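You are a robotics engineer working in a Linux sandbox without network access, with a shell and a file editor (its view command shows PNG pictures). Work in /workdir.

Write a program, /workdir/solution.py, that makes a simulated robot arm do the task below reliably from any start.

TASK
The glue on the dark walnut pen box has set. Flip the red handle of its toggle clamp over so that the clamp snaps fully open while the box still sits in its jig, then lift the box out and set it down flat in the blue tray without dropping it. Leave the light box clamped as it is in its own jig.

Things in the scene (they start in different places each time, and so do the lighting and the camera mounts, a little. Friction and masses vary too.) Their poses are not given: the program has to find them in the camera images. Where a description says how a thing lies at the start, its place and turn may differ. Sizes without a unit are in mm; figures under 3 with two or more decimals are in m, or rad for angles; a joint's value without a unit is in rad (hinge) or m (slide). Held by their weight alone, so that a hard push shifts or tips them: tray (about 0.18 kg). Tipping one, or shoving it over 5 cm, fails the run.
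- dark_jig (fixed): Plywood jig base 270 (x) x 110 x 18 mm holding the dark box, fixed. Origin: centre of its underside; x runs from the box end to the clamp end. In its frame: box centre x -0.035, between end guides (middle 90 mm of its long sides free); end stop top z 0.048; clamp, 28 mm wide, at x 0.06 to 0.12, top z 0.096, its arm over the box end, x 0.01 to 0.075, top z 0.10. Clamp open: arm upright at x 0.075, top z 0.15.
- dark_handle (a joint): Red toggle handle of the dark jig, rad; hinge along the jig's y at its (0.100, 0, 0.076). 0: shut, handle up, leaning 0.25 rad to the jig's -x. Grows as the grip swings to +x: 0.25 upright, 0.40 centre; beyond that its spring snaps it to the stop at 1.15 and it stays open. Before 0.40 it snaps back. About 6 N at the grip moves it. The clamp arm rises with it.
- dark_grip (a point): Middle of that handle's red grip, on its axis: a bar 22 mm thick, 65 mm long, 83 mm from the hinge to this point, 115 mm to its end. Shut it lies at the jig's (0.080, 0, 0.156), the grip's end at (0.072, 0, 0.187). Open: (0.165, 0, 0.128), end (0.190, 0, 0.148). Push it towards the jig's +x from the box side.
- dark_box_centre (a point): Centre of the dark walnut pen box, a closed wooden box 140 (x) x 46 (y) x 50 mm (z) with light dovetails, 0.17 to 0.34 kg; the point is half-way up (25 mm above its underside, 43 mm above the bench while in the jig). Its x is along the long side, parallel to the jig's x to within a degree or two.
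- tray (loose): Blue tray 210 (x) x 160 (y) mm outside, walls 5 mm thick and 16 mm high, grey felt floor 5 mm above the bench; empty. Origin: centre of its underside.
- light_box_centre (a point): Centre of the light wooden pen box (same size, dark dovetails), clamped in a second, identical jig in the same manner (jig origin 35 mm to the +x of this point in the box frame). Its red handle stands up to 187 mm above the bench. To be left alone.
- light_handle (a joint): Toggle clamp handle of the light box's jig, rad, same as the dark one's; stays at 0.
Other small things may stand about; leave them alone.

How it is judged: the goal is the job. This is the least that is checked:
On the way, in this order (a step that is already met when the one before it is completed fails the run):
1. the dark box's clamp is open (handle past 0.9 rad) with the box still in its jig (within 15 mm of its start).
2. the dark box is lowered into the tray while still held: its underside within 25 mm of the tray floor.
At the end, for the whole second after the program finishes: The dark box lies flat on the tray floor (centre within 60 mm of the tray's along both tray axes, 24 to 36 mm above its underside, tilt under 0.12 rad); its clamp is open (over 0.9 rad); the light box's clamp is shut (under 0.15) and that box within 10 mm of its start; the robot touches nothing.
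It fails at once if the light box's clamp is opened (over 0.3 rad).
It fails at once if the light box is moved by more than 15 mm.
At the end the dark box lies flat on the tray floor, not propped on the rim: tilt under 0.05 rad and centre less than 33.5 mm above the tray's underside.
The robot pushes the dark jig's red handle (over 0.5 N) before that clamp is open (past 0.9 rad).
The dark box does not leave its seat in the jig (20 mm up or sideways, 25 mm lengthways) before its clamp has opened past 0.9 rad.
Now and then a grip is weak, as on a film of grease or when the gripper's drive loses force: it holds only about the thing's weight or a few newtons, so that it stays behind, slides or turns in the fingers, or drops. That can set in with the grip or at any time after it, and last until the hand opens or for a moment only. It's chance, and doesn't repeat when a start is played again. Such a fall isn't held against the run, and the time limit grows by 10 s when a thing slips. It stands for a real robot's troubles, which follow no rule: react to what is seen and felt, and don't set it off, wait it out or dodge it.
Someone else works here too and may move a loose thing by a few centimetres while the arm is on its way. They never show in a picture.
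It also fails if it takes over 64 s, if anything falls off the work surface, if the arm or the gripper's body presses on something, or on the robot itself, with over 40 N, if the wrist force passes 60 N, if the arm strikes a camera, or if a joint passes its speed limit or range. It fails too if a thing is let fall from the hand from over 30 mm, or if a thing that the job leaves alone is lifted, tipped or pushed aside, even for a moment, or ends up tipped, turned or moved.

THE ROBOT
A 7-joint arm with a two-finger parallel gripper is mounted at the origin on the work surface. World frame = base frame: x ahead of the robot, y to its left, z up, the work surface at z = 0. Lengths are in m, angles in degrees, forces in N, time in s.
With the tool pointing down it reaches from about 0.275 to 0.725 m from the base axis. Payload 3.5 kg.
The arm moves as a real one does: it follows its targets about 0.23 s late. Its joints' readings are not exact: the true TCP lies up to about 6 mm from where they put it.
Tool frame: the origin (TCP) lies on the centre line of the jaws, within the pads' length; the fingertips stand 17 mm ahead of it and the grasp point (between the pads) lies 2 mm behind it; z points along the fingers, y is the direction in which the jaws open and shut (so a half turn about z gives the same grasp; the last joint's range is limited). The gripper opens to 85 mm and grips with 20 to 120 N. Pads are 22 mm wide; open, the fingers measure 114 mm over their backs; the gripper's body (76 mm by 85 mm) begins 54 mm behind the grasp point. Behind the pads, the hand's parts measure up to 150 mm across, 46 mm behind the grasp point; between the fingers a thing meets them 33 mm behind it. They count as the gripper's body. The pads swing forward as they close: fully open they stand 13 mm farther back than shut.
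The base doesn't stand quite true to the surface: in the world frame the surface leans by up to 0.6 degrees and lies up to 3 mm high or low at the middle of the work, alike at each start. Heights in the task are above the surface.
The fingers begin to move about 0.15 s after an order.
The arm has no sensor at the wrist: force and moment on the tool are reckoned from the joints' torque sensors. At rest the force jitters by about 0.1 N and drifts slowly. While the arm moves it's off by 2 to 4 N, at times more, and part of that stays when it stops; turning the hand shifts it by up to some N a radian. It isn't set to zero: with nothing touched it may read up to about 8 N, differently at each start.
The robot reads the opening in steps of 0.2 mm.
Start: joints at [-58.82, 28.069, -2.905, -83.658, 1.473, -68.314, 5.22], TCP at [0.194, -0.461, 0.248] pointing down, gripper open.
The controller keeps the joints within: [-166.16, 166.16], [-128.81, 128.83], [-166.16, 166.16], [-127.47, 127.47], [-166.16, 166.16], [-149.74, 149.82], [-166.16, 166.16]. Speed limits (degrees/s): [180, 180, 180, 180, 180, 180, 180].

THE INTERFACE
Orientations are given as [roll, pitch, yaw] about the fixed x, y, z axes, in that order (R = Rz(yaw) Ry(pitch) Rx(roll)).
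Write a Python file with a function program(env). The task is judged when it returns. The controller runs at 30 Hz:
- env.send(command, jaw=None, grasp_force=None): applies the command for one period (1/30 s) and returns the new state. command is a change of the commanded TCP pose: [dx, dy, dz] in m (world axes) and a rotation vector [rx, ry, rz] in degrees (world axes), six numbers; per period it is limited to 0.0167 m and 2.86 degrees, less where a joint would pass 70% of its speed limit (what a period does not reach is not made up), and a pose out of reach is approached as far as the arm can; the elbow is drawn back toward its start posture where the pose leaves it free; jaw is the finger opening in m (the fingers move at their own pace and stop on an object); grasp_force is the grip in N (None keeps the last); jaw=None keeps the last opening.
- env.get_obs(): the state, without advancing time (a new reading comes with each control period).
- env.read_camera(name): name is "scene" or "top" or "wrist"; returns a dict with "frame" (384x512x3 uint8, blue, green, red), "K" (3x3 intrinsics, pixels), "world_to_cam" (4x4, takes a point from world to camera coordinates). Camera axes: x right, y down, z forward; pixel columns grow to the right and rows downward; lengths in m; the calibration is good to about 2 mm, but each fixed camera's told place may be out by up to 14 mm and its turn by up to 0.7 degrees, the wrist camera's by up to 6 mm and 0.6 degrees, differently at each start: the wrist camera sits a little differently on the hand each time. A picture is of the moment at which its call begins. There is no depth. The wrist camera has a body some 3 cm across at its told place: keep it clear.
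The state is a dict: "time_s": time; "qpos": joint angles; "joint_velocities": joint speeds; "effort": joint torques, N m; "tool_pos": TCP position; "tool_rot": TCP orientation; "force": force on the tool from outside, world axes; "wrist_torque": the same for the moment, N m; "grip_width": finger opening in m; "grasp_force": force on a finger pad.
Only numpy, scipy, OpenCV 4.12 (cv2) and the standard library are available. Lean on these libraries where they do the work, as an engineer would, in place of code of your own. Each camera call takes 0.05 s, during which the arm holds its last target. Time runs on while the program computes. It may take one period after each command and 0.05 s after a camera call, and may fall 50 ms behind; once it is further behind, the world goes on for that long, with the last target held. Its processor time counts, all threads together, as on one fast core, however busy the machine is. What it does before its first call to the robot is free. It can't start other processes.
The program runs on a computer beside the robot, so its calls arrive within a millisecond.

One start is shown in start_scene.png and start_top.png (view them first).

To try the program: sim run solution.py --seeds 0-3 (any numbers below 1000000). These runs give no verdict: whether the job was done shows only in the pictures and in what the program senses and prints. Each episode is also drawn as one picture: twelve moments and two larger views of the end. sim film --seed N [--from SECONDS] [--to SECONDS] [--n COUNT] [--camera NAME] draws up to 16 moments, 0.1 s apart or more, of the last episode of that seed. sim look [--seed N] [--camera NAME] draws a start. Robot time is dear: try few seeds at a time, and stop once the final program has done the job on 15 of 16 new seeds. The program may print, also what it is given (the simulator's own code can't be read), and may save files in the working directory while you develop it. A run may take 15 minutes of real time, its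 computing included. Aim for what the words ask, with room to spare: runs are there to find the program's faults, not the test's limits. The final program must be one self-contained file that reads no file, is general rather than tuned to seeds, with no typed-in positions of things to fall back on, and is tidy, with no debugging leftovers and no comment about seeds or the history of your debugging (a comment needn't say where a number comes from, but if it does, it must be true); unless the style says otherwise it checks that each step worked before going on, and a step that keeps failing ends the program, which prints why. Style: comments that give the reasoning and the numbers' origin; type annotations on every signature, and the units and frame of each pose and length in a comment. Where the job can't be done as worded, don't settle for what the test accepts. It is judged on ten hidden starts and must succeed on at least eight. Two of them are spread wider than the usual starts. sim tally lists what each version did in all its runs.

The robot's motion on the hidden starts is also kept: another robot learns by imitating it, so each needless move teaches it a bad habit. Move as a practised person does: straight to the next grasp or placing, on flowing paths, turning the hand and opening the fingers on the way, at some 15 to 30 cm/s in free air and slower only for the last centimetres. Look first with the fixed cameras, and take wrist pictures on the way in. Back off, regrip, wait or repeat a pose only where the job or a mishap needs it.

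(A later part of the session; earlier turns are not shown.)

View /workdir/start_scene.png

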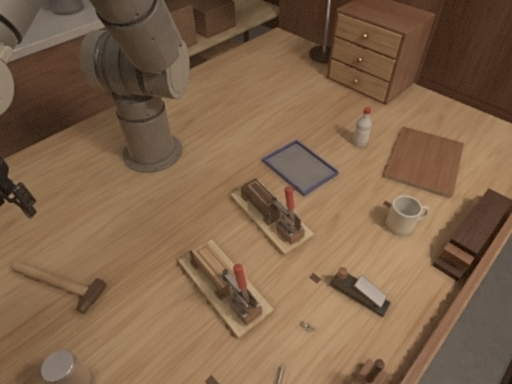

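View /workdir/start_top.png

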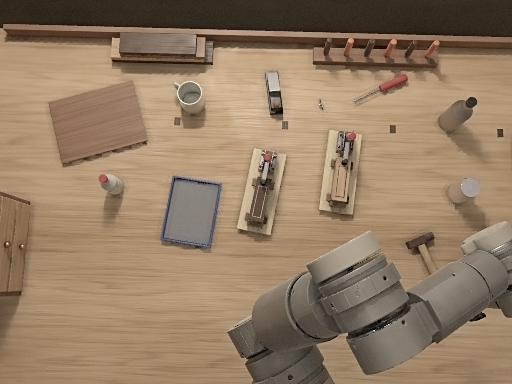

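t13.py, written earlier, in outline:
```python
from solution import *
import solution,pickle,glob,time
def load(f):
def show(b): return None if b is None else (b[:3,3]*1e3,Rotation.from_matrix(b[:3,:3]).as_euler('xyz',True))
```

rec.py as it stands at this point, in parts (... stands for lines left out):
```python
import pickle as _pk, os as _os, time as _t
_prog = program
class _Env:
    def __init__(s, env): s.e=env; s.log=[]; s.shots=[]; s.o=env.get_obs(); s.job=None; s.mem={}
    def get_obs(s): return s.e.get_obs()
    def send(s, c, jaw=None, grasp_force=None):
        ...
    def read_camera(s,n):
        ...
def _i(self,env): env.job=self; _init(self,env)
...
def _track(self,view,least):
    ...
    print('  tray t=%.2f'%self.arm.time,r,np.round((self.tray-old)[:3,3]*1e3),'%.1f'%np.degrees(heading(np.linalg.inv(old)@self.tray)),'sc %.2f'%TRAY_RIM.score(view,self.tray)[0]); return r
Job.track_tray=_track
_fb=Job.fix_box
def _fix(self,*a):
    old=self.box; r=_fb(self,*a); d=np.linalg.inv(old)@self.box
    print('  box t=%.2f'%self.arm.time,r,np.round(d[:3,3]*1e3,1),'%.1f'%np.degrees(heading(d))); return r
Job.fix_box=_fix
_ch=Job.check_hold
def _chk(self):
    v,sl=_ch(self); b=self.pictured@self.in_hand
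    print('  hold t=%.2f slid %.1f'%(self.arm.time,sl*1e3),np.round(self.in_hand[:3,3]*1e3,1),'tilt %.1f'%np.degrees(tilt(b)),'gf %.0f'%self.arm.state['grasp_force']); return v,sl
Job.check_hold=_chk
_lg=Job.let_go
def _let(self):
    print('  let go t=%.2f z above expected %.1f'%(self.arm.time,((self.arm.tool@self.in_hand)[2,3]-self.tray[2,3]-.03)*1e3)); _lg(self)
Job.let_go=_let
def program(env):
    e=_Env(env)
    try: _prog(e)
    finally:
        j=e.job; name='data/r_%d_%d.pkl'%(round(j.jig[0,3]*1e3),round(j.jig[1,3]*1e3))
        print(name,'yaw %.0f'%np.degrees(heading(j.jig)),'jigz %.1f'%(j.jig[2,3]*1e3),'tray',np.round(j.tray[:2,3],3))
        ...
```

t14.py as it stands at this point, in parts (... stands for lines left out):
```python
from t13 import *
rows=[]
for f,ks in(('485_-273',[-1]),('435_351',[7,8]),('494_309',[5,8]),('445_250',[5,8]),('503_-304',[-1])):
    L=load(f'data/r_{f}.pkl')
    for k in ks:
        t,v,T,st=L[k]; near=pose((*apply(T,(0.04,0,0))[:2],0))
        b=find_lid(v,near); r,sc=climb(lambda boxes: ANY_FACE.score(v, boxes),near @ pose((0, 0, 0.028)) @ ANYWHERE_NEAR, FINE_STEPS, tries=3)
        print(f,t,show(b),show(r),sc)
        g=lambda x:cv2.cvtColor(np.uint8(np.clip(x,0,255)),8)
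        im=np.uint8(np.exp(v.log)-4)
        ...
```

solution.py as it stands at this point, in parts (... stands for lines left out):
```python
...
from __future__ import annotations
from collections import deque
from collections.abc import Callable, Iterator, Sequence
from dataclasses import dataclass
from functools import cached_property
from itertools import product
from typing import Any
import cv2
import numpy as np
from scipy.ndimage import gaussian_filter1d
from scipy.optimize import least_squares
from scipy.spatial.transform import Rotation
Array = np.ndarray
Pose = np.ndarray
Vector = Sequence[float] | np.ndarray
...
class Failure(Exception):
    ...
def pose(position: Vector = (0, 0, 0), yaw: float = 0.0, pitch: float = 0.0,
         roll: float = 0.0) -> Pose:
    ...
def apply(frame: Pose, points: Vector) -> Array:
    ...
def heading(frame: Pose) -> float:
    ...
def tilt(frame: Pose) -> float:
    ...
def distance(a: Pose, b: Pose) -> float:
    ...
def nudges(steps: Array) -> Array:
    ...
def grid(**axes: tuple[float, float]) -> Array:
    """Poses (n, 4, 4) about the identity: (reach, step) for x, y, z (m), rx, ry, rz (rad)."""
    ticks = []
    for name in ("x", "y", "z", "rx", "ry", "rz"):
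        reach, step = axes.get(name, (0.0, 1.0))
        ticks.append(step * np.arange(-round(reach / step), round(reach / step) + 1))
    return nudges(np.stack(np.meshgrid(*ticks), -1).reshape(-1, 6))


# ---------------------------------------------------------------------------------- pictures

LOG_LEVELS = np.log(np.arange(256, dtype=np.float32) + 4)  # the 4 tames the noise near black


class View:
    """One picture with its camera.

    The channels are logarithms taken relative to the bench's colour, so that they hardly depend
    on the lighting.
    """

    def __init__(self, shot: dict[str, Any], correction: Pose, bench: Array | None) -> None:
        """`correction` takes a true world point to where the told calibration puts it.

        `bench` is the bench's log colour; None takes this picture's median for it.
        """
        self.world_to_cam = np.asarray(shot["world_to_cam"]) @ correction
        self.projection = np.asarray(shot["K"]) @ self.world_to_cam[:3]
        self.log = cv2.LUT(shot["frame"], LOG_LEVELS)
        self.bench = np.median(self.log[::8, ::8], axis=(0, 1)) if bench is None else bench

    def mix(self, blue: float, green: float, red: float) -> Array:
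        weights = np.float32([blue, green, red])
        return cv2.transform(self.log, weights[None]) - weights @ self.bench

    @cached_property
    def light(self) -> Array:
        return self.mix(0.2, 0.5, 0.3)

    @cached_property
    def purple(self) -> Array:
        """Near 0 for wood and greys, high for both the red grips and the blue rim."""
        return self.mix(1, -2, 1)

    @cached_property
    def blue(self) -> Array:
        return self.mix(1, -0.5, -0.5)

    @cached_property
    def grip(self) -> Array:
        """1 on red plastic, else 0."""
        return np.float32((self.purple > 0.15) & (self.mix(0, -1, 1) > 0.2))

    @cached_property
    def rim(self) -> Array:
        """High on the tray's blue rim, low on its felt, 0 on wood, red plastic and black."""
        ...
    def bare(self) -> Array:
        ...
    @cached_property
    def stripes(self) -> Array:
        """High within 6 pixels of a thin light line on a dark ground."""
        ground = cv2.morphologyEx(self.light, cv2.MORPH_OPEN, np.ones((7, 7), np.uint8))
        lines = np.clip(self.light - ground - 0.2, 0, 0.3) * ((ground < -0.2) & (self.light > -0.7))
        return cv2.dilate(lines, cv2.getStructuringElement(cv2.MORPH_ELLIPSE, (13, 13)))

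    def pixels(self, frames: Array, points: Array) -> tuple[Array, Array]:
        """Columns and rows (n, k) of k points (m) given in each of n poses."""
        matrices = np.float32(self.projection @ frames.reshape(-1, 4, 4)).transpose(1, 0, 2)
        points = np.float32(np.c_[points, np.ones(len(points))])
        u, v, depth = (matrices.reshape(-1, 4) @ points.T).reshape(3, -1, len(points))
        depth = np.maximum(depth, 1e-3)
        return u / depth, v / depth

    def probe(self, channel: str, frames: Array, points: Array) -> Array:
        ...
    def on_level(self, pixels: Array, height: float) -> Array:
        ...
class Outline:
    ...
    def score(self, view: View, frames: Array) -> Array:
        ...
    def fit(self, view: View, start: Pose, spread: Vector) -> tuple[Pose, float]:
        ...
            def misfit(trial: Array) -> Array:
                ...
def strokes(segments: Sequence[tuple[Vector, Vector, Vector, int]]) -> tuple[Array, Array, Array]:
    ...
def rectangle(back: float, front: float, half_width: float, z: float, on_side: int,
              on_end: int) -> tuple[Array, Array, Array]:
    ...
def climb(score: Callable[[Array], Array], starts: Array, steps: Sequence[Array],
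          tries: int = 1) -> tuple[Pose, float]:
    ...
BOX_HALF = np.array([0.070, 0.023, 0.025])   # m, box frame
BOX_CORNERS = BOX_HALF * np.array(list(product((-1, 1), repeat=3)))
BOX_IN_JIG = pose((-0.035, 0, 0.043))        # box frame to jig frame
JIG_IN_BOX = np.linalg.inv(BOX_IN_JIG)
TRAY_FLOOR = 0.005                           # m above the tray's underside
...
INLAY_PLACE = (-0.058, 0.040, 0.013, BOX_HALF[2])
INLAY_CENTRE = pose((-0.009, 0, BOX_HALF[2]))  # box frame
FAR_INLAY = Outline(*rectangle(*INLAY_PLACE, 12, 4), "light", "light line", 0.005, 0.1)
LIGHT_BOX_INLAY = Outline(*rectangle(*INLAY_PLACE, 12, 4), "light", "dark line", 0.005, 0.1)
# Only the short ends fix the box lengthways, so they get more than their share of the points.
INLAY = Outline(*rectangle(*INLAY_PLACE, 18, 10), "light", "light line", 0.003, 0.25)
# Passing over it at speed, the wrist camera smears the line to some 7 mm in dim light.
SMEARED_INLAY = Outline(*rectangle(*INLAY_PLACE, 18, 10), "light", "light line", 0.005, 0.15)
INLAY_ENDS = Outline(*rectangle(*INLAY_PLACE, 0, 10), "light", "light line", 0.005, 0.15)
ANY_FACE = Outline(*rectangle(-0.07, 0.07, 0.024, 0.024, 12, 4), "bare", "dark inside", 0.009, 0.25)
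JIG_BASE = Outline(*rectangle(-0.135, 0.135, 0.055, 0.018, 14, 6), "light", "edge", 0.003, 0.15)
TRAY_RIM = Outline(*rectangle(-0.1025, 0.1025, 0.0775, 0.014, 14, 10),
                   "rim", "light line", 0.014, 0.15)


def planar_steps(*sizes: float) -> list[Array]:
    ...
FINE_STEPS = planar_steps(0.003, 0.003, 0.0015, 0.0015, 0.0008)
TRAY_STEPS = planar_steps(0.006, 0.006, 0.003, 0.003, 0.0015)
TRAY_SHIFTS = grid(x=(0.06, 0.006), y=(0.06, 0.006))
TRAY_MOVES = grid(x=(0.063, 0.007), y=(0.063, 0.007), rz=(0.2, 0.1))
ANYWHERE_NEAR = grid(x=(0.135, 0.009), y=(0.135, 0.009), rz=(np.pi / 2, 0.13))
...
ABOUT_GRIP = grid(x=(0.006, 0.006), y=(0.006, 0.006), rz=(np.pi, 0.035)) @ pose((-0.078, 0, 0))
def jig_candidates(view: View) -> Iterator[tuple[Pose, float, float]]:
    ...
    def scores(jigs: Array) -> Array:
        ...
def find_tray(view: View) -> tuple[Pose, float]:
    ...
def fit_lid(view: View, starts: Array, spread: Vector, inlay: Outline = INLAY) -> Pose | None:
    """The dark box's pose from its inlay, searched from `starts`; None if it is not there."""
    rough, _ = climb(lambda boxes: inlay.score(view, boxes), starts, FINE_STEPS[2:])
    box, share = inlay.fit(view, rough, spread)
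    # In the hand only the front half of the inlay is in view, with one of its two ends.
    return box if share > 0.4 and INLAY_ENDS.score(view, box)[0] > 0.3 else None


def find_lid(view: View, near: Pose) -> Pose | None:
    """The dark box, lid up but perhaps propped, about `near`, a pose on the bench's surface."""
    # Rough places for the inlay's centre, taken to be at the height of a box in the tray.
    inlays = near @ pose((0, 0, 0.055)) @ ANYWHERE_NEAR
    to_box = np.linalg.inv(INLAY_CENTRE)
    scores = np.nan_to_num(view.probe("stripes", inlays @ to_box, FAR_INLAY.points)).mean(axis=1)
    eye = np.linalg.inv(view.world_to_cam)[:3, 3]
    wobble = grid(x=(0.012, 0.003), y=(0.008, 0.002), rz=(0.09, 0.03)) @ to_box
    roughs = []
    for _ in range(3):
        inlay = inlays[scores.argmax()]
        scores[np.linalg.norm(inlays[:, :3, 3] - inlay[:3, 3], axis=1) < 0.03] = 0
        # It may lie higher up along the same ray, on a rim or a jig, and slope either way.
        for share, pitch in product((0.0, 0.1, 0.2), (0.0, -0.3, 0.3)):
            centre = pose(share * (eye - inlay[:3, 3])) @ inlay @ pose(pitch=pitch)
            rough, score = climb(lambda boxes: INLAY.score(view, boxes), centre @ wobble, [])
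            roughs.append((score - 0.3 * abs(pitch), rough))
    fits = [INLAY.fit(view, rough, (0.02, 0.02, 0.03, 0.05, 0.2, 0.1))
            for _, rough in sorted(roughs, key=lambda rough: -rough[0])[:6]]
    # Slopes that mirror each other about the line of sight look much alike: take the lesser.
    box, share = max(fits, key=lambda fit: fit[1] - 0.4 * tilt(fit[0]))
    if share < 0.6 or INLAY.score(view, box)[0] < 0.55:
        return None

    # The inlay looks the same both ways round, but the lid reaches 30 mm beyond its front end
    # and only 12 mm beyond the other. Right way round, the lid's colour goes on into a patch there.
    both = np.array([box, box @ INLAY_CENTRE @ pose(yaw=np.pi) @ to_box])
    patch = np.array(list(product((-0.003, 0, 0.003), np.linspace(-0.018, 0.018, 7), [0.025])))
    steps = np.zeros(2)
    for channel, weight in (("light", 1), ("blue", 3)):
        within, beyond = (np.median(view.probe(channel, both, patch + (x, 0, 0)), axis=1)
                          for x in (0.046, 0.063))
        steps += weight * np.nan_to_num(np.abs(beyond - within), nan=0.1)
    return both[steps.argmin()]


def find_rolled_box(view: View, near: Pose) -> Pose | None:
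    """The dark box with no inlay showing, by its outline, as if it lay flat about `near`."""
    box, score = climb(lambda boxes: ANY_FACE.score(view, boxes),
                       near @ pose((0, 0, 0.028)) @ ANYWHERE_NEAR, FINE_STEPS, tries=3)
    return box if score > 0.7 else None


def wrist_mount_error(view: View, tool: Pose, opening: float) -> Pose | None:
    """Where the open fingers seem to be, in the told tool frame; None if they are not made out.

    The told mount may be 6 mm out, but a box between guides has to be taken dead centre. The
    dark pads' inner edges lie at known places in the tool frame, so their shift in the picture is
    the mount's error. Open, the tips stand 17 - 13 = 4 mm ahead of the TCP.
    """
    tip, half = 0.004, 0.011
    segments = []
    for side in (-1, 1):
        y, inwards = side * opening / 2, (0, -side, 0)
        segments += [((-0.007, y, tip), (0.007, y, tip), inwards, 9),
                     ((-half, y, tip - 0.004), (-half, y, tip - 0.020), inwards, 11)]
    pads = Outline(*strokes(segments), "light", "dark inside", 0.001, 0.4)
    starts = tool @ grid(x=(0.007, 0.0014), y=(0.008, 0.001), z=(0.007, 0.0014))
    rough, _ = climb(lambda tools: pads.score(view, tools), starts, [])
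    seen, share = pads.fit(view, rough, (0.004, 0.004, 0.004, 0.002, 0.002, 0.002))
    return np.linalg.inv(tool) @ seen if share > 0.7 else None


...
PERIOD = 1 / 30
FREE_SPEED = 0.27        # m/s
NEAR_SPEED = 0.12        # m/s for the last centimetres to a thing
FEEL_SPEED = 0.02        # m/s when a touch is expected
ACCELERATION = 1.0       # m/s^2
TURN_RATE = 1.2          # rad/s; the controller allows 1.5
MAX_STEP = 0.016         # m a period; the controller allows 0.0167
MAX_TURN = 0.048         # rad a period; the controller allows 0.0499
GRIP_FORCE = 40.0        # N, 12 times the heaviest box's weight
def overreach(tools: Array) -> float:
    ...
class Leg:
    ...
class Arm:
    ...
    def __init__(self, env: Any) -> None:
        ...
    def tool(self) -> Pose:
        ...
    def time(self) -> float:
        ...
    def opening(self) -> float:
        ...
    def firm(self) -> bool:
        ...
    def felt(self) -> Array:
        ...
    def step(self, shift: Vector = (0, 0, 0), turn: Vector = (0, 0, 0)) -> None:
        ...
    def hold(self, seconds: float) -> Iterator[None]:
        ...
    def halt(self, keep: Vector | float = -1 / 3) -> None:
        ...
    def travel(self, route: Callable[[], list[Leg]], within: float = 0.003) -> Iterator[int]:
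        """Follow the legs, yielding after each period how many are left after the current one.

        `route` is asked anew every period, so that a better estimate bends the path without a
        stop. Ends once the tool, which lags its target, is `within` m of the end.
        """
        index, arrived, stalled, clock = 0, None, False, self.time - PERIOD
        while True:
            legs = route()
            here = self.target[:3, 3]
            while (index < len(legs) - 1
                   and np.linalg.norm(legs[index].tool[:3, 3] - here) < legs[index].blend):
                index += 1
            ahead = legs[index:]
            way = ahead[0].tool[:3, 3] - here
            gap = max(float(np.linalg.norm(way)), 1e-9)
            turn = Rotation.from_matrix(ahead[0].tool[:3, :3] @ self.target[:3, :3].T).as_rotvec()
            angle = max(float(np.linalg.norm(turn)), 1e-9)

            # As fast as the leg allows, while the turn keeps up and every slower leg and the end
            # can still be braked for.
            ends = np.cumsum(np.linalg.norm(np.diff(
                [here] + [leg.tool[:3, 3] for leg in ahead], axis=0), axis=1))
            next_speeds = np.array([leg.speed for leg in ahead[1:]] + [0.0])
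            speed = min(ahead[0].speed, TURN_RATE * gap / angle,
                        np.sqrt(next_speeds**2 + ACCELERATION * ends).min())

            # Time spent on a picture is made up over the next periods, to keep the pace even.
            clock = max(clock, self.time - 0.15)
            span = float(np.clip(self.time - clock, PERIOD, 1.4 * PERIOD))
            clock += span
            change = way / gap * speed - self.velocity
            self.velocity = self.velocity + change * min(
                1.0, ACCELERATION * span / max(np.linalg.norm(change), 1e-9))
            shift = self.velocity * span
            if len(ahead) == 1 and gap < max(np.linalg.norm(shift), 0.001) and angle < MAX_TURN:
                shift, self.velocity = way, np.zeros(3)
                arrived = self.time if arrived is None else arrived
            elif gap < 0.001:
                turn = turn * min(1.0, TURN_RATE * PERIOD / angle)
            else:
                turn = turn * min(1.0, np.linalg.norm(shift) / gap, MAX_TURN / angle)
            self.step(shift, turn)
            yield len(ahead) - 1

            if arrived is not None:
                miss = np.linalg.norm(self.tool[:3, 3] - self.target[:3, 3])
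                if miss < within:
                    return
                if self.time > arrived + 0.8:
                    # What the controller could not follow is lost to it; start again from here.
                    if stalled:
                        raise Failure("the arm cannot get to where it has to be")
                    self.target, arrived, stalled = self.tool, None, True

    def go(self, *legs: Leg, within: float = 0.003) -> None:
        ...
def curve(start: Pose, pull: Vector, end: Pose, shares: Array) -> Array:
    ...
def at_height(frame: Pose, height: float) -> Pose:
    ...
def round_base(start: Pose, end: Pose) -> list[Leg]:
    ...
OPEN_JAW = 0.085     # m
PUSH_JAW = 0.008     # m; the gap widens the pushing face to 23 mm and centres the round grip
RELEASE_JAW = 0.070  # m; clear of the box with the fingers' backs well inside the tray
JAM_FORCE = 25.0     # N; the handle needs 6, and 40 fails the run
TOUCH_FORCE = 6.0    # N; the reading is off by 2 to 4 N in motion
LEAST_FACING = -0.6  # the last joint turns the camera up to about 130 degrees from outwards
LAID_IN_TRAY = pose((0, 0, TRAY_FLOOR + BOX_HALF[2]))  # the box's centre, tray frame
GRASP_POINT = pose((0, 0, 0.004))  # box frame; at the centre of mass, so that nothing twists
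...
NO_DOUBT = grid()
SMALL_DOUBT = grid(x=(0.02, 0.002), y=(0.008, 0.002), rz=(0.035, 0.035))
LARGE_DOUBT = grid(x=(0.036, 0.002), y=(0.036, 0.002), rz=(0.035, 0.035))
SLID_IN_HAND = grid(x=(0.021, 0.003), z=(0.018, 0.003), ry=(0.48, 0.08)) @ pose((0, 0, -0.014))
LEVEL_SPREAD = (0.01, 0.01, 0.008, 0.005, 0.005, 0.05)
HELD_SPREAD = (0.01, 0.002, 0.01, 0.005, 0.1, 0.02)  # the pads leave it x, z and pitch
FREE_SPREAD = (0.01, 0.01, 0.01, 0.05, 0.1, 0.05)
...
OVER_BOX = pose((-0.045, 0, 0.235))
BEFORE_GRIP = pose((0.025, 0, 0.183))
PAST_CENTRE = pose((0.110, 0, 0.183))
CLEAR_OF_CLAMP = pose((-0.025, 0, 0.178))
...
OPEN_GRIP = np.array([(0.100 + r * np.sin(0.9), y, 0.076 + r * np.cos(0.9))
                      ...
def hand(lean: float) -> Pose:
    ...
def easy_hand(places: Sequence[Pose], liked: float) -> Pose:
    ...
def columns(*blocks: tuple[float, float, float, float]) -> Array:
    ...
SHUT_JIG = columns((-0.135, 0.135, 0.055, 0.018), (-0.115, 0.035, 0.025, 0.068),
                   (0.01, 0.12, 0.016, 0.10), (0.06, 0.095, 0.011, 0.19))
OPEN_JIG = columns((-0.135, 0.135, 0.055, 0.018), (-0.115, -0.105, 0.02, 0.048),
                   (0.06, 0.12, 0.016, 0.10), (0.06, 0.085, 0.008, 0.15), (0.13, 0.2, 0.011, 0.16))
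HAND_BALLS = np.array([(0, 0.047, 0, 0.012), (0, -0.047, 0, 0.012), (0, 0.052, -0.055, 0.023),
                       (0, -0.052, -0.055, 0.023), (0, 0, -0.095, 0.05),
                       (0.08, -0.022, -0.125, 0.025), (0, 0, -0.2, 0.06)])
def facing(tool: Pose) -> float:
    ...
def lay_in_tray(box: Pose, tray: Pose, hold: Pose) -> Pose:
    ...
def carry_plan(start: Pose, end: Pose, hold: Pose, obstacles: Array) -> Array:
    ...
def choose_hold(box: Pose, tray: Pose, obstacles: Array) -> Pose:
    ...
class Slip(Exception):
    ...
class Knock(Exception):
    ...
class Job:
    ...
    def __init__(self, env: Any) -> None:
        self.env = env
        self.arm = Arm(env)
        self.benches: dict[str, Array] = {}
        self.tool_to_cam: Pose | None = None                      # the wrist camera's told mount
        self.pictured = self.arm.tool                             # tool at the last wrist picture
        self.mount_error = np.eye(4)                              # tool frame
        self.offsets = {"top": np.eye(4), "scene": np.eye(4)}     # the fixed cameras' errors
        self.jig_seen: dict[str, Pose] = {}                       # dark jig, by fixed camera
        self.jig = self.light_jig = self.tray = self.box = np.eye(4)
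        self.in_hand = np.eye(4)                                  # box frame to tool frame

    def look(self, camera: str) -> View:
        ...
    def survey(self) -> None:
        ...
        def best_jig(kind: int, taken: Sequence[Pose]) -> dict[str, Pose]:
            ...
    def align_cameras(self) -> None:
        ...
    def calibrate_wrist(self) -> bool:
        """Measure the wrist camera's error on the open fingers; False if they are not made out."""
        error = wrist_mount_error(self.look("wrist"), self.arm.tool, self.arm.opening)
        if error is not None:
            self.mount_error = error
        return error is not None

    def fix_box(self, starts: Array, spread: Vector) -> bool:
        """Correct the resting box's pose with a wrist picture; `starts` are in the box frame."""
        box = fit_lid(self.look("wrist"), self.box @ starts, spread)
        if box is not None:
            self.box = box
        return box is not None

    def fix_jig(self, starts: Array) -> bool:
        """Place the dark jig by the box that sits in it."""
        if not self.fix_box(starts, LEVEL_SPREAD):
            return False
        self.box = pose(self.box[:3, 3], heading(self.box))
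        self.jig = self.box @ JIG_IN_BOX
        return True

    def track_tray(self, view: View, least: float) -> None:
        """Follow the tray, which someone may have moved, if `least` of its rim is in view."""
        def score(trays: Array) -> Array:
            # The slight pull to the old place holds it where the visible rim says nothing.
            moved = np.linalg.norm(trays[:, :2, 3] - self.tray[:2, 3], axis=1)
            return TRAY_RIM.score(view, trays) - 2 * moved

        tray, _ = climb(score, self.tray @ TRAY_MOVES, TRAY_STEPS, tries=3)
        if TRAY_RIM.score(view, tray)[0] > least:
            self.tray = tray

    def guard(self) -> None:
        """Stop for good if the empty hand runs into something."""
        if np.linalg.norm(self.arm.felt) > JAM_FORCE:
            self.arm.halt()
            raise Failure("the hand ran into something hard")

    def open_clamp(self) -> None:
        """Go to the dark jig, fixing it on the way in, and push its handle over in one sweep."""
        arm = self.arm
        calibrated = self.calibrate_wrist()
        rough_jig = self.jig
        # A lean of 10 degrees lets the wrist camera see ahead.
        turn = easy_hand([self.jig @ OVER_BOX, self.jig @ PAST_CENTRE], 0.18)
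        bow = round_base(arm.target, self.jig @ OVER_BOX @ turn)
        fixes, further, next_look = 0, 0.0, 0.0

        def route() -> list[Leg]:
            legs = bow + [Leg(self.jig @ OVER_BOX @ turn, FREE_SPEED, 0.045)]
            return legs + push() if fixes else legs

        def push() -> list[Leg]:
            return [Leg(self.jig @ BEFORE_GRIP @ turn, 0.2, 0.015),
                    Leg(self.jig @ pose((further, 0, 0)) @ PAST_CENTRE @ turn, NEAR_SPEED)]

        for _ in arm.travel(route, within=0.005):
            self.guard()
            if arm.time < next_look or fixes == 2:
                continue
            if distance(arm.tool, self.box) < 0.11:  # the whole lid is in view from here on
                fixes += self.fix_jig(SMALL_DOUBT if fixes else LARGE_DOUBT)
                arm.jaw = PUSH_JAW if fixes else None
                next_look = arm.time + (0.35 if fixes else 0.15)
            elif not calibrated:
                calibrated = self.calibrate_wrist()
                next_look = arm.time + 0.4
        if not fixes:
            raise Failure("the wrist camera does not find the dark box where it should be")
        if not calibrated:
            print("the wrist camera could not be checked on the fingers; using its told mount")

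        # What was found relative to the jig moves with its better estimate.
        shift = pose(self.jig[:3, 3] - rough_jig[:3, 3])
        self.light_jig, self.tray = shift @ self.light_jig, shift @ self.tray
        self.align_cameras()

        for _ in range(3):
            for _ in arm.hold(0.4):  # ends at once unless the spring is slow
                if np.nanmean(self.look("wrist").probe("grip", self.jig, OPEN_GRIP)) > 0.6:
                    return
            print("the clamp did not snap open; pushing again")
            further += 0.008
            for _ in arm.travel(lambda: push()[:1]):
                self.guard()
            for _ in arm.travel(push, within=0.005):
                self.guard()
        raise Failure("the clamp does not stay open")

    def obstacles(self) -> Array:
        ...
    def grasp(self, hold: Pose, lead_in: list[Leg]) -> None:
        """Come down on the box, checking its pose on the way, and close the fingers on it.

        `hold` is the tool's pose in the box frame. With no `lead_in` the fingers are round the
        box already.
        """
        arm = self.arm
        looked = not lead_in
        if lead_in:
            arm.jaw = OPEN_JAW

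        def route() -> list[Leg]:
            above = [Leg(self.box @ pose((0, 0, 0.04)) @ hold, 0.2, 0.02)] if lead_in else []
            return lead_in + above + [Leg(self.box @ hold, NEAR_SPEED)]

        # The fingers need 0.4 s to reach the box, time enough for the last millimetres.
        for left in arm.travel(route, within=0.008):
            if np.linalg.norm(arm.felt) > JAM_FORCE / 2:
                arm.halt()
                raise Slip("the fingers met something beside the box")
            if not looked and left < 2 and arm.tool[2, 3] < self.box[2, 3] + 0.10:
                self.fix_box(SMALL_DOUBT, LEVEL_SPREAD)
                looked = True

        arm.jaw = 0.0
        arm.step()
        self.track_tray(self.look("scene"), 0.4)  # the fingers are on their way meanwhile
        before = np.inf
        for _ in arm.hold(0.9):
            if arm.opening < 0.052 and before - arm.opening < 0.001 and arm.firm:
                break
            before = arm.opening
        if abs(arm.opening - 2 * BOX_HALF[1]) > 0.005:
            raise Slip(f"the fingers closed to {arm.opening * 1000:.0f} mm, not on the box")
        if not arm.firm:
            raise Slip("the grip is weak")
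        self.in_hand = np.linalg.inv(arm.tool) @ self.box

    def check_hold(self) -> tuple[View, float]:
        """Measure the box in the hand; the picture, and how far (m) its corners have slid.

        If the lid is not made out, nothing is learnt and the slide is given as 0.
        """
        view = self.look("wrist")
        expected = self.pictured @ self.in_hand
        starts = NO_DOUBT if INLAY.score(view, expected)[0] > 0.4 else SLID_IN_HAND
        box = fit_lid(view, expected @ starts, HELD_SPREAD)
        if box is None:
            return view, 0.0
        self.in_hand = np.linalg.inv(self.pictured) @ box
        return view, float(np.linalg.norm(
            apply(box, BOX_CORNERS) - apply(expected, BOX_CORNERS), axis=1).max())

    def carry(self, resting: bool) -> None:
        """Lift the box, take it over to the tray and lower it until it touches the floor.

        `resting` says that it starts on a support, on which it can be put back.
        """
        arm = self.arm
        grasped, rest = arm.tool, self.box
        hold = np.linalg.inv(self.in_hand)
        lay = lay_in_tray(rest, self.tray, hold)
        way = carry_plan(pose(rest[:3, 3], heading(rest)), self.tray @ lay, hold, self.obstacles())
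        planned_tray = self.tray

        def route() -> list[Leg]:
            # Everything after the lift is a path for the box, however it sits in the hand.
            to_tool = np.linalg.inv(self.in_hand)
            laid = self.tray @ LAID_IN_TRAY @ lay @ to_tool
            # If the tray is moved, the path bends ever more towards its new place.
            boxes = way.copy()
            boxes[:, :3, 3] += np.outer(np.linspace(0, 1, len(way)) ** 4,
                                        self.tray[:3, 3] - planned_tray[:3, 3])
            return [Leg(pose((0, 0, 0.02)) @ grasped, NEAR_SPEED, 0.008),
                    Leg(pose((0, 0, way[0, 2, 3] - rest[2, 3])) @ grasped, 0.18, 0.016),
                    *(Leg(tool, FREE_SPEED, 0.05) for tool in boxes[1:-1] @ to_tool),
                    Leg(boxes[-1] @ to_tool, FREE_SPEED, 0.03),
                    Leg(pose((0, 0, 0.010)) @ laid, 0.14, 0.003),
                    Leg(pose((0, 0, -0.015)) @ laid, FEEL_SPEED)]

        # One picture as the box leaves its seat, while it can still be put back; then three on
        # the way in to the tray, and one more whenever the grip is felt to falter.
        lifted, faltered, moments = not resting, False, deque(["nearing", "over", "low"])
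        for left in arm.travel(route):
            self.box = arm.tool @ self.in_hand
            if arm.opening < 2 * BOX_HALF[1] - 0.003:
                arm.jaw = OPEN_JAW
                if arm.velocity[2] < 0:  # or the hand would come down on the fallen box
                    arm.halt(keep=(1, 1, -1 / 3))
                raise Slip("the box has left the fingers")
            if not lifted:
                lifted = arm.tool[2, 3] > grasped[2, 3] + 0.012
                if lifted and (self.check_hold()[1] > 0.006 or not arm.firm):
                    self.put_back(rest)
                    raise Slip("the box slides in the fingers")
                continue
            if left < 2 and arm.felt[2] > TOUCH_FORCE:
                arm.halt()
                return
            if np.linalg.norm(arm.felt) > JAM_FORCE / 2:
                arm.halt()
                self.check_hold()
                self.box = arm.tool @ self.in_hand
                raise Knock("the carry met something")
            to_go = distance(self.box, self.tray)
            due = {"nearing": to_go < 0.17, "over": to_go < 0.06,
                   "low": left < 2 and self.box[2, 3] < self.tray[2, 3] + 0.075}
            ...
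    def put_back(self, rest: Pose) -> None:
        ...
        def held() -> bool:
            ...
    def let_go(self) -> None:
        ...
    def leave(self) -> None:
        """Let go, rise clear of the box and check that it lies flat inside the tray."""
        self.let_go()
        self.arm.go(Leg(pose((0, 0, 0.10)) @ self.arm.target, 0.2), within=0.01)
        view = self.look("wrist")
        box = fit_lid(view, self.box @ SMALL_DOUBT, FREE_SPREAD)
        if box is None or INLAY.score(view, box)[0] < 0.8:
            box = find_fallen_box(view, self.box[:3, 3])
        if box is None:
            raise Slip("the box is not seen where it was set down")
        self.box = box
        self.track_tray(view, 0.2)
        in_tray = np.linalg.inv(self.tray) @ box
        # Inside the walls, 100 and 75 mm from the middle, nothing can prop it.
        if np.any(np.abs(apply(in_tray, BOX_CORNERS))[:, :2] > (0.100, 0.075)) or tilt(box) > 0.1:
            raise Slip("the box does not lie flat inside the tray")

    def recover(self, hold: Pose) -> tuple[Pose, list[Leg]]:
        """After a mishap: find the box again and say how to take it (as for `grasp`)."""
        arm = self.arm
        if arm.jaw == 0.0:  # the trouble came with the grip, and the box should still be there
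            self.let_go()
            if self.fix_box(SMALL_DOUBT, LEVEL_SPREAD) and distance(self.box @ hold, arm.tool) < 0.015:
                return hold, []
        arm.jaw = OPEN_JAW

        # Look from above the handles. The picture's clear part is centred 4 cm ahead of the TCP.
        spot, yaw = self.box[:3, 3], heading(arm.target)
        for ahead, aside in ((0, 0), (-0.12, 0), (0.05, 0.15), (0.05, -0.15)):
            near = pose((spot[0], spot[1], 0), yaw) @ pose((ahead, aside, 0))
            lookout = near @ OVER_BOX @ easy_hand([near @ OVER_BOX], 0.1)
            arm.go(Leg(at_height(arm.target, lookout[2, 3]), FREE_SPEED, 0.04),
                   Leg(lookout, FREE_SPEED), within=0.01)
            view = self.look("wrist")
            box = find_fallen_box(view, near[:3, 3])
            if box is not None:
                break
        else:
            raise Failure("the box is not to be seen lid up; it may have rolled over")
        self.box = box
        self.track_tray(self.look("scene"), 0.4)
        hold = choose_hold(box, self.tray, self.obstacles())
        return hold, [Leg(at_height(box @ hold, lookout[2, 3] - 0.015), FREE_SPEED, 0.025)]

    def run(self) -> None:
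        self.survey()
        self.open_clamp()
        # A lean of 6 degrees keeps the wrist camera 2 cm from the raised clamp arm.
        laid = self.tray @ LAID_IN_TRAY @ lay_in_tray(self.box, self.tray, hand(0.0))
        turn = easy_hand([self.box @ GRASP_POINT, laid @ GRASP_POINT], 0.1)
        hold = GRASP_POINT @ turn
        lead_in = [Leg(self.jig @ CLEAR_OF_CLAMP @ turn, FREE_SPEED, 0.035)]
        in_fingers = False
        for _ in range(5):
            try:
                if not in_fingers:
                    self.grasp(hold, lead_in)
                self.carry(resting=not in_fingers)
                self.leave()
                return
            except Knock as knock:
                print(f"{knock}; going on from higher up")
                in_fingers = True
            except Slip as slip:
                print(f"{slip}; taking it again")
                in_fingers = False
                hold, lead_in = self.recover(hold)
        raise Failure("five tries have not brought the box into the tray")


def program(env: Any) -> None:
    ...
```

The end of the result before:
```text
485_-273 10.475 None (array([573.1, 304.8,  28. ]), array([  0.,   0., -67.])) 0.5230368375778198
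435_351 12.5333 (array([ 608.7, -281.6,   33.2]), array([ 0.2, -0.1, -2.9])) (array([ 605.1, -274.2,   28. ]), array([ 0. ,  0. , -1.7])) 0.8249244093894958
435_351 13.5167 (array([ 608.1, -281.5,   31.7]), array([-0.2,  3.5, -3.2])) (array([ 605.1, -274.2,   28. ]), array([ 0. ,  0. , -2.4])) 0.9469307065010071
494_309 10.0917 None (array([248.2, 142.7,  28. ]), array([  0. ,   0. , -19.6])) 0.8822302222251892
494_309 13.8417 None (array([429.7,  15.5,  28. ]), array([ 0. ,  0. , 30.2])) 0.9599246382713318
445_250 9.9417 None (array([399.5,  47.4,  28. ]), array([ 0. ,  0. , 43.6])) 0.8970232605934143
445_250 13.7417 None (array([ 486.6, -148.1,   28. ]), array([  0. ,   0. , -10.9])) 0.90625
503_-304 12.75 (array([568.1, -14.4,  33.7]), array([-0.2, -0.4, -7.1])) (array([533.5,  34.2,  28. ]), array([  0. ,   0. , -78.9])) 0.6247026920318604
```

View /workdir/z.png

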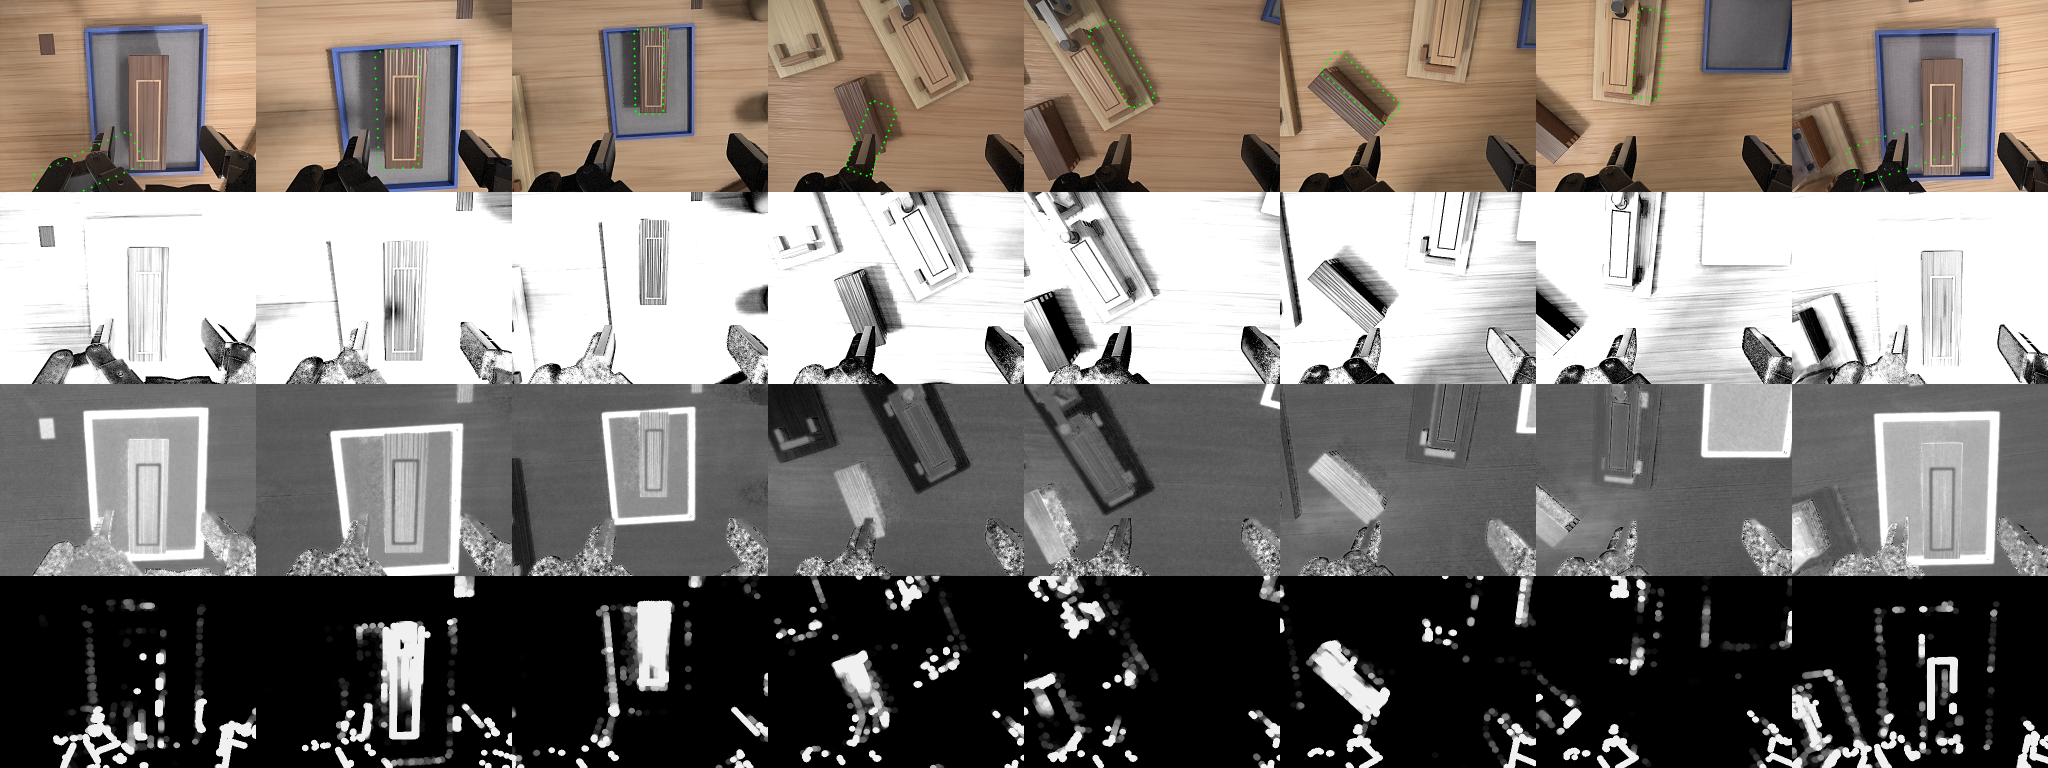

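```bash
cd /workdir; cat > t15.py <<'E'
from t13 import *
np.set_printoptions(precision=2)
for f in sorted(glob.glob('data/r_*')):
    t,v,T,st=load(f)[-1]; b=fit_lid(v,st['box']@SMALL_DOUBT,FREE_SPREAD)
    if b is None: continue
    lid=np.array(list(product(np.linspace(-.065,.065,20),(-.019,-.006,0,.006,.019),[.025]))); felt=np.array(list(product(np.linspace(-.03,.065,20),(-.055,.06),[-.025])))
    print(f[7:-4].ljust(9),*[str(np.nanpercentile(v.probe(c,b,P),[10,50,90])) for P in(lid,felt) for c in('purple','blue')])
E
OPENBLAS_NUM_THREADS=1 python3 t15.py
```

```text
352_366   [0.12 0.15 0.18] [-0.17  0.03  0.09] [-0.02  0.01  0.02] [-0.05  0.03  0.08]
429_-298  [0.17 0.19 0.2 ] [0.06 0.09 0.13] [0.16 0.17 0.17] [0.34 0.34 0.34]
435_351   [0.09 0.12 0.13] [0.05 0.08 0.18] [0.06 0.1  0.34] [0.34 0.35 1.1 ]
461_-327  [0.16 0.17 0.19] [0.05 0.07 0.11] [0.1  0.11 0.13] [0.36 0.37 0.38]
467_-90   [0.16 0.17 0.19] [0.03 0.06 0.09] [0.05 0.05 0.06] [0.32 0.32 0.34]
476_193   [0.15 0.17 0.19] [-0.01  0.02  0.06] [0.06 0.07 0.08] [0.37 0.37 0.38]
479_8     [0.09 0.12 0.14] [0.03 0.08 0.13] [0.02 0.02 0.03] [0.32 0.32 0.33]
485_-273  [0.13 0.15 0.16] [0.09 0.12 0.16] [0.07 0.08 0.08] [0.33 0.33 0.34]
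489_323   [0.15 0.17 0.18] [0.05 0.08 0.11] [0.1  0.12 0.13] [0.37 0.38 0.39]
491_280   [0.08 0.15 0.17] [-0.01  0.04  0.18] [0.05 0.05 0.06] [0.35 0.35 0.36]
503_-304  [0.09 0.11 0.12] [0.1  0.12 0.17] [0.09 0.09 0.1 ] [0.33 0.33 0.34]
523_68    [0.13 0.14 0.16] [0.14 0.16 0.17] [0.08 0.08 0.09] [0.34 0.34 0.34]
526_-6    [0.13 0.14 0.16] [0.05 0.08 0.12] [0.12 0.13 0.13] [0.33 0.33 0.34]
532_325   [0.16 0.19 0.21] [0.03 0.07 0.16] [0.08 0.09 0.09] [0.34 0.35 0.35]
543_-258  [0.1  0.13 0.15] [0.01 0.05 0.11] [0.05 0.06 0.07] [0.3  0.31 0.32]
550_-129  [0.17 0.18 0.2 ] [-0.02  0.06  0.12] [0.11 0.12 0.12] [0.32 0.33 0.34]
597_153   [0.08 0.1  0.11] [-0.01  0.03  0.06] [0.02 0.03 0.03] [0.28 0.29 0.3 ]
```

```bash
cd /workdir; python3 - <<'E'
s=open('solution.py').read()
def rep(a,b,n=1):
    global s
    assert a in s,a
    s=s.replace(a,b) if n==0 else s.replace(a,b,n)
def cut(a,b,new):
    global s
    i=s.index(a); j=s.index(b,i) if b else len(s); s=s[:i]+new+s[j:]
cut('''    @cached_property
    def bare''','    def pixels','''    @cached_property
    def bare(self) -> Array:
        """0 on walnut, 1 elsewhere, blurred.

        In wrist pictures walnut's purple was over 0.08 and its blue under 0.2; the bench's purple
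        is 0 and the felt's blue over 0.28.
        """
        walnut = ((self.purple > 0.05) & (self.purple < 0.3) & (self.blue < 0.24)
                  & (self.log[..., 2] > np.log(45)))
        return cv2.GaussianBlur(np.float32(~walnut), (0, 0), 5)

''')
rep('"bare", "dark inside", 0.009, 0.25)','"bare", "dark inside", 0.012, 1.0)')
cut("def find_lid","    fits = [",'''def find_walnut(view: View, starts: Array) -> Pose | None:
    """The best of `starts` (level poses) for a box-shaped patch of walnut, if there is one."""
    box, score = climb(lambda boxes: ANY_FACE.score(view, boxes), starts, FINE_STEPS, tries=3)
    return box if score > 0.5 else None


def find_lid(view: View, patch: Pose) -> Pose | None:
    """The box, lid up but perhaps propped, at a patch of walnut; None if no inlay shows."""
    eye = np.linalg.inv(view.world_to_cam)[:3, 3]
    wobble = grid(x=(0.024, 0.003), y=(0.014, 0.002), rz=(0.12, 0.03))
    roughs = []
    # It may lie higher up along the same ray, on a rim or a jig, and slope either way.
    for share, pitch in product((0.0, 0.1, 0.2), (0.0, -0.3, 0.3)):
        lid = pose(share * (eye - patch[:3, 3])) @ patch @ pose((0, 0, BOX_HALF[2]), pitch=pitch)
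        rough, score = climb(lambda boxes: INLAY.score(view, boxes),
                             lid @ wobble @ np.linalg.inv(INLAY_CENTRE), [])
        roughs.append((score - 0.3 * abs(pitch), rough))
''')
rep("box @ INLAY_CENTRE @ pose(yaw=np.pi) @ to_box])","box @ INLAY_CENTRE @ pose(yaw=np.pi) @ np.linalg.inv(INLAY_CENTRE)])")
cut("    # The inlay looks the same both","def wrist_mount_error",'''    # The inlay looks the same both ways round, but the lid reaches 30 mm beyond its front end
    # and only 12 mm beyond the other: the right way round is the one that fits the walnut.
    both = np.array([box, box @ INLAY_CENTRE @ pose(yaw=np.pi) @ np.linalg.inv(INLAY_CENTRE)])
    front = np.array(list(product((0.060, 0.064), (-0.012, 0, 0.012), [BOX_HALF[2]])))
    return both[np.nan_to_num(view.probe("bare", both, front), nan=0.5).mean(axis=1).argmin()]


''')
rep("for _, rough in sorted(roughs, key=lambda rough: -rough[0])[:6]]","for _, rough in sorted(roughs, key=lambda rough: -rough[0])[:5]]")

# --- arm
rep('''                if self.time > arrived + 0.8:
''','''                if self.time > arrived + 0.6:
                    if miss < 0.008:  # the joints' friction can hold it off by a few millimetres
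                        return
''')
# --- job
rep('''        self.in_hand = np.eye(4)                                  # box frame to tool frame
''','''        self.in_hand = np.eye(4)                                  # box frame to tool frame
        self.lid_up = True                                        # False if a fall rolls the box
''')
cut("    def fix_box","    def track_tray",'''    def fix_box(self) -> bool:
        """Correct the resting box's pose with a wrist picture from close by."""
        view = self.look("wrist")
        if self.lid_up:
            spread = LEVEL_SPREAD if tilt(self.box) < 0.01 else FREE_SPREAD
            box = fit_lid(view, self.box @ SMALL_DOUBT, spread)
        else:
            box = find_walnut(view, self.box @ SMALL_DOUBT)
        if box is not None:
            self.box = box
        return box is not None

    def fix_jig(self, starts: Array) -> bool:
        """Place the dark jig by the box in it, searched from `starts` (box frame), in passing."""
        box = fit_lid(self.look("wrist"), self.box @ starts, LEVEL_SPREAD, SMEARED_INLAY)
        if box is not None:
            self.box = pose(box[:3, 3], heading(box))
            self.jig = self.box @ JIG_IN_BOX
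        return box is not None

    def locate_box(self, view: View, starts: Array) -> bool:
        """Find the box however it lies; `starts` are level poses about the bench's height."""
        patch = find_walnut(view, starts)
        if patch is not None:
            box = find_lid(view, patch)
            self.lid_up = box is not None
            self.box = box if self.lid_up else patch
        return patch is not None

''')
rep('''        fixes, further, next_look = 0, 0.0, 0.0
''','''        fixes, further, next_look = 0, 0.0, 0.0
''')
cut("        for _ in arm.travel(route, within=0.005):","        if not calibrated:\n            print",'''        for _ in arm.travel(route, within=0.005):
            self.guard()
            if arm.time < next_look or fixes == 2 or arm.opening < 0.05:  # fingers hide the lid
                continue
            if distance(arm.tool, self.box) < 0.11:  # the whole lid is in view from here on
                fixes += self.fix_jig(SMALL_DOUBT if fixes else LARGE_DOUBT)
                arm.jaw = PUSH_JAW if fixes else None
                next_look = arm.time + (0.35 if fixes else 0.15)
            elif not calibrated:
                calibrated = self.calibrate_wrist()
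                next_look = arm.time + 0.4
        if not fixes:
            raise Failure("the wrist camera does not find the dark box where it should be")
''')
rep("self.fix_box(SMALL_DOUBT, LEVEL_SPREAD)","self.fix_box()",0)
rep("if abs(arm.opening - 2 * BOX_HALF[1]) > 0.005:","if not 0.043 < arm.opening < 0.053:  # the box is 46 wide, or 50 if it lies on its side")
cut("    def check_hold","    def carry(",'''    def check_hold(self) -> tuple[View, Array]:
        """Picture the box in the hand; the picture, and the box's corners (m, tool frame).

        The pose in the hand is revised only for more than the 5 mm that a fit may be off by.
        """
        view = self.look("wrist")
        expected = self.pictured @ self.in_hand
        starts = NO_DOUBT if INLAY.score(view, expected)[0] > 0.4 else SLID_IN_HAND
        box = fit_lid(view, expected @ starts, HELD_SPREAD) if self.lid_up else None
        seen = self.in_hand if box is None else np.linalg.inv(self.pictured) @ box
        corners = apply(seen, BOX_CORNERS)
        if np.abs(corners - apply(self.in_hand, BOX_CORNERS)).max() > 0.005:
            self.in_hand = seen
        return view, corners

''')
rep('''        grasped, rest = arm.tool, self.box
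''','''        _, corners = self.check_hold()
        grasped, rest = arm.tool, arm.tool @ self.in_hand
''')
rep("(self.check_hold()[1] > 0.006 or not arm.firm)","(np.abs(self.check_hold()[1] - corners).max() > 0.006\n                               or not arm.firm)")
rep('''                arm.halt()
                self.check_hold()
                self.box = arm.tool @ self.in_hand
''','''                arm.halt()
''')
rep("Leg(pose((0, 0, 0.010)) @ laid","Leg(pose((0, 0, 0.012)) @ laid")
rep('"over": to_go < 0.06,','"over": to_go < 0.045,')
rep("self.box[2, 3] < self.tray[2, 3] + 0.075}","self.box[2, 3] < self.tray[2, 3] + 0.07}")
cut("        box = fit_lid(view, self.box @ SMALL_DOUBT, FREE_SPREAD)","    def recover",'''        box = fit_lid(view, self.box @ SMALL_DOUBT, FREE_SPREAD)
        if box is not None and INLAY.score(view, box)[0] > 0.7:
            self.box, self.lid_up = box, True
        elif not self.locate_box(view, self.tray @ LAID_IN_TRAY @ ANYWHERE_NEAR):
            raise Slip("the box is not seen where it was set down")
        self.track_tray(view, 0.2)
        # Inside the walls, 100 and 75 mm from the middle, nothing can prop it.
        corners = apply(np.linalg.inv(self.tray) @ self.box, BOX_CORNERS)
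        if np.any(np.abs(corners[:, :2]) > (0.100, 0.075)) or tilt(self.box) > 0.1:
            raise Slip("the box does not lie flat inside the tray")

''')
cut("            view = self.look(\"wrist\")\n            box = find_fallen_box","    def run",'''            view = self.look("wrist")
            if self.locate_box(view, near @ LAID_IN_TRAY @ ANYWHERE_NEAR):
                break
        else:
            raise Failure("the box is not to be found where it fell")
        self.track_tray(view, 0.3)
        hold = choose_hold(self.box, self.tray, self.obstacles())
        return hold, [Leg(at_height(self.box @ hold, lookout[2, 3] - 0.015), FREE_SPEED, 0.025)]

''')
rep("near = pose((spot[0], spot[1], 0), yaw)","near = pose((spot[0], spot[1], self.jig[2, 3]), yaw)")
rep('''                self.leave()
                return
''','''                self.leave()
                if not self.lid_up:
                    raise Failure("the box lies flat in the tray, but its fall has rolled it over")
                return
''')
open('solution.py','w').write(s)
r=open('rec.py').read()
i=r.index("_ch=Job"); j=r.index("Job.check_hold=_chk")
r=r[:i]+'''_ch=Job.check_hold
def _chk(self):
    v,c=_ch(self); p=getattr(self,'_c',c); self._c=c
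    print('  hold t=%.2f moved %.1f'%(self.arm.time,np.abs(c-p).max()*1e3),np.round(c.mean(0)*1e3,1),np.round(self.in_hand[:3,3]*1e3,1),'gf %.0f'%self.arm.state['grasp_force']); return v,c
'''+r[j:]
r=r.replace("Job.fix_box=_fix","""Job.fix_box=_fix
_fj=Job.fix_jig
def _fixj(self,*a):
    old=self.box; r=_fj(self,*a); d=np.linalg.inv(old)@self.box
    print('  jig t=%.2f'%self.arm.time,r,np.round(d[:3,3]*1e3,1),'%.1f'%np.degrees(heading(d))); return r
Job.fix_jig=_fixj
_lb=Job.locate_box
def _loc(self,*a):
    r=_lb(self,*a); print('  locate t=%.2f'%self.arm.time,r,self.lid_up,np.round(self.box[:3,3]*1e3,1),np.round(Rotation.from_matrix(self.box[:3,:3]).as_euler('xyz',True),1)); return r
Job.locate_box=_loc""")
open('rec.py','w').write(r)
E
cat > t14.py <<'E'
from t13 import *
def go(f,k):
    t,v,T,st=load(f)[k]; near=pose((*apply(T,(0.04,0,0))[:2],0.003))@LAID_IN_TRAY; t0=time.time()
    r=find_walnut(v,near@ANYWHERE_NEAR); b=None if r is None else find_lid(v,r)
    print(f[7:-4],t,show(r),None if r is None else '%.2f'%ANY_FACE.score(v,r)[0],'LID',show(b),'%.2f'%(time.time()-t0))
for f,ks in(('435_351',[7,8]),('494_309',[5,6,7,8]),('445_250',[5,6,7,8]),('476_193',[5,7,9])):
    for k in ks: go(f'data/r_{f}.pkl',k)
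for f in sorted(glob.glob('data/r_*')): go(f,-1)
E
OPENBLAS_NUM_THREADS=1 python3 t14.py
```

```text
435_351 12.5333 (array([ 605.9, -275.8,   33. ]), array([ 0. ,  0. , -2.4])) 0.85 LID (array([ 608.8, -281.5,   33.2]), array([ 0.4, -0.2, -2.9])) 0.38
435_351 13.5167 (array([ 608.2, -276.4,   33. ]), array([ 0. ,  0. , -3.4])) 0.81 LID (array([ 608.2, -281.2,   31.7]), array([ 0.7,  3.3, -3.1])) 0.23
494_309 10.0917 (array([286.1, 156.2,  33. ]), array([ 0. ,  0. , 21.3])) 0.75 LID None 0.27
494_309 10.975 (array([281.3, 157.5,  33. ]), array([ 0. ,  0. , 17.3])) 0.74 LID None 0.27
494_309 12.2917 (array([288.1, 165.3,  33. ]), array([ 0. ,  0. , 20.6])) 0.94 LID None 0.24
494_309 13.8417 None None LID None 0.08
445_250 9.9417 (array([376.7,  69.7,  33. ]), array([ 0. ,  0. , 42.3])) 0.74 LID (array([383.1,  94.7,  -5.1]), array([  -1. ,   -5.5, -135.6])) 0.26
445_250 10.85 (array([370.4,  76.5,  33. ]), array([ 0.,  0., 45.])) 0.63 LID None 0.30
445_250 12.15 (array([374.1,  78.9,  33. ]), array([ 0. ,  0. , 40.9])) 0.94 LID None 0.25
445_250 13.7417 None None LID None 0.06
476_193 9.1833 (array([355.3, -21.4,  33. ]), array([  0. ,   0. , -13.2])) 0.86 LID (array([349.6, -21.4,  48. ]), array([ -0.4, -20.4,  -9.7])) 0.36
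476_193 13.1833 (array([356.2, -27.2,  33. ]), array([ 0. ,  0. , -8.5])) 0.82 LID (array([350.2, -22.8,  48.2]), array([ -0.2, -20.3,  -9.5])) 0.23
476_193 18.075 (array([355.9, -27.8,  33. ]), array([ 0. ,  0. , -8.1])) 0.82 LID (array([350. , -23.2,  48. ]), array([ -0.6, -20.3,  -9.4])) 0.28
352_366 7.4583 (array([320.3, 373.2,  33. ]), array([ 0. ,  0. , -9.5])) 0.58 LID (array([317.4, 369.9,  44.5]), array([-0.3, -0.6, -9.9])) 0.41
370_364 10.1333 None None LID None 0.06
429_-298 9.8833 (array([671.7, 254.7,  33. ]), array([ 0. ,  0. , -4.1])) 0.92 LID (array([672.5, 250.9,  35.8]), array([ 0. , -0.6, -5. ])) 0.23
435_351 25.2333 (array([ 545.3, -289.3,   33. ]), array([ 0.,  0., -1.])) 0.83 LID (array([ 555.8, -282.5,   70.1]), array([-0.5, -5.9, -0.5])) 0.25
445_250 13.7417 None None LID None 0.07
461_-327 9.8167 (array([388.8, 284.3,  33. ]), array([ 0. ,  0. , -9.5])) 0.94 LID (array([390.6, 287.2,  33.2]), array([ 0.3, -0.6, -9. ])) 0.25
467_-90 8.7833 (array([ 469.2, -262.6,   33. ]), array([ 0. ,  0. , -0.4])) 0.91 LID (array([ 470.8, -257.9,   32.1]), array([-0.4, -0.2, -0.4])) 0.23
476_193 25.1083 (array([ 533.9, -306. ,   33. ]), array([ 0. ,  0. , -3.8])) 0.87 LID (array([ 537.2, -300.8,   32.3]), array([-0. , -0.2, -4.2])) 0.23
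479_8 9.4333 (array([ 380. , -201.8,   33. ]), array([ 0. ,  0. , -2.1])) 0.85 LID (array([ 378.4, -207.7,   33. ]), array([ 0.1, -1.6, -1.4])) 0.34
485_-273 10.475 (array([646.6, 229.1,  33. ]), array([ 0. ,  0. , -1.1])) 0.90 LID (array([644.4, 226.1,  35.6]), array([-0.1, -1. , -2. ])) 0.40
489_323 11.8333 (array([ 617.3, -164.4,   33. ]), array([0. , 0. , 8.1])) 0.89 LID (array([ 617.4, -169.4,   33.8]), array([-0.5, -1. ,  8.1])) 0.31
491_280 15.6333 (array([ 579.4, -306.5,   33. ]), array([ 0. ,  0. , -8.1])) 0.87 LID (array([ 582.5, -312.7,   34.8]), array([-0.3, -1.8, -7.6])) 0.25
494_309 13.8417 None None LID None 0.06
503_-304 12.75 (array([564.6,  -7.9,  33. ]), array([ 0. ,  0. , -7.1])) 0.86 LID (array([568.2, -14.3,  33.8]), array([-0.1, -0.5, -7. ])) 0.25
523_68 9.6 (array([ 583.1, -177.2,   33. ]), array([ 0. ,  0. , -0.7])) 0.88 LID (array([ 581.3, -182.4,   34. ]), array([-0.1, -0.7, -0.1])) 0.25
526_-6 9.9333 (array([ 580.5, -285. ,   33. ]), array([0. , 0. , 6.1])) 0.90 LID (array([ 579.9, -290.6,   33.2]), array([-0.3, -0.7,  5.9])) 0.37
532_325 12.2167 (array([ 641.1, -193.7,   33. ]), array([0., 0., 4.])) 0.98 LID (array([ 641.5, -194.6,   34.3]), array([-0.2, -1. ,  3.7])) 0.41
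543_-258 8.9667 (array([504.2,  10.8,  33. ]), array([0. , 0. , 1.1])) 0.89 LID (array([503.4,   5. ,  33.7]), array([-0.2, -1.2,  1.3])) 0.25
550_-129 11.7667 (array([606.6, 102.8,  33. ]), array([0. , 0. , 6.4])) 0.96 LID (array([607.5,  99.4,  36.3]), array([-0. , -0.9,  6.3])) 0.38
597_153 12.4333 (array([ 435.3, -356.7,   33. ]), array([  0. ,   0. , -11.9])) 0.84 LID (array([ 440.3, -351.4,   32.5]), array([  0.1,  -0.9, -12.3])) 0.27
```

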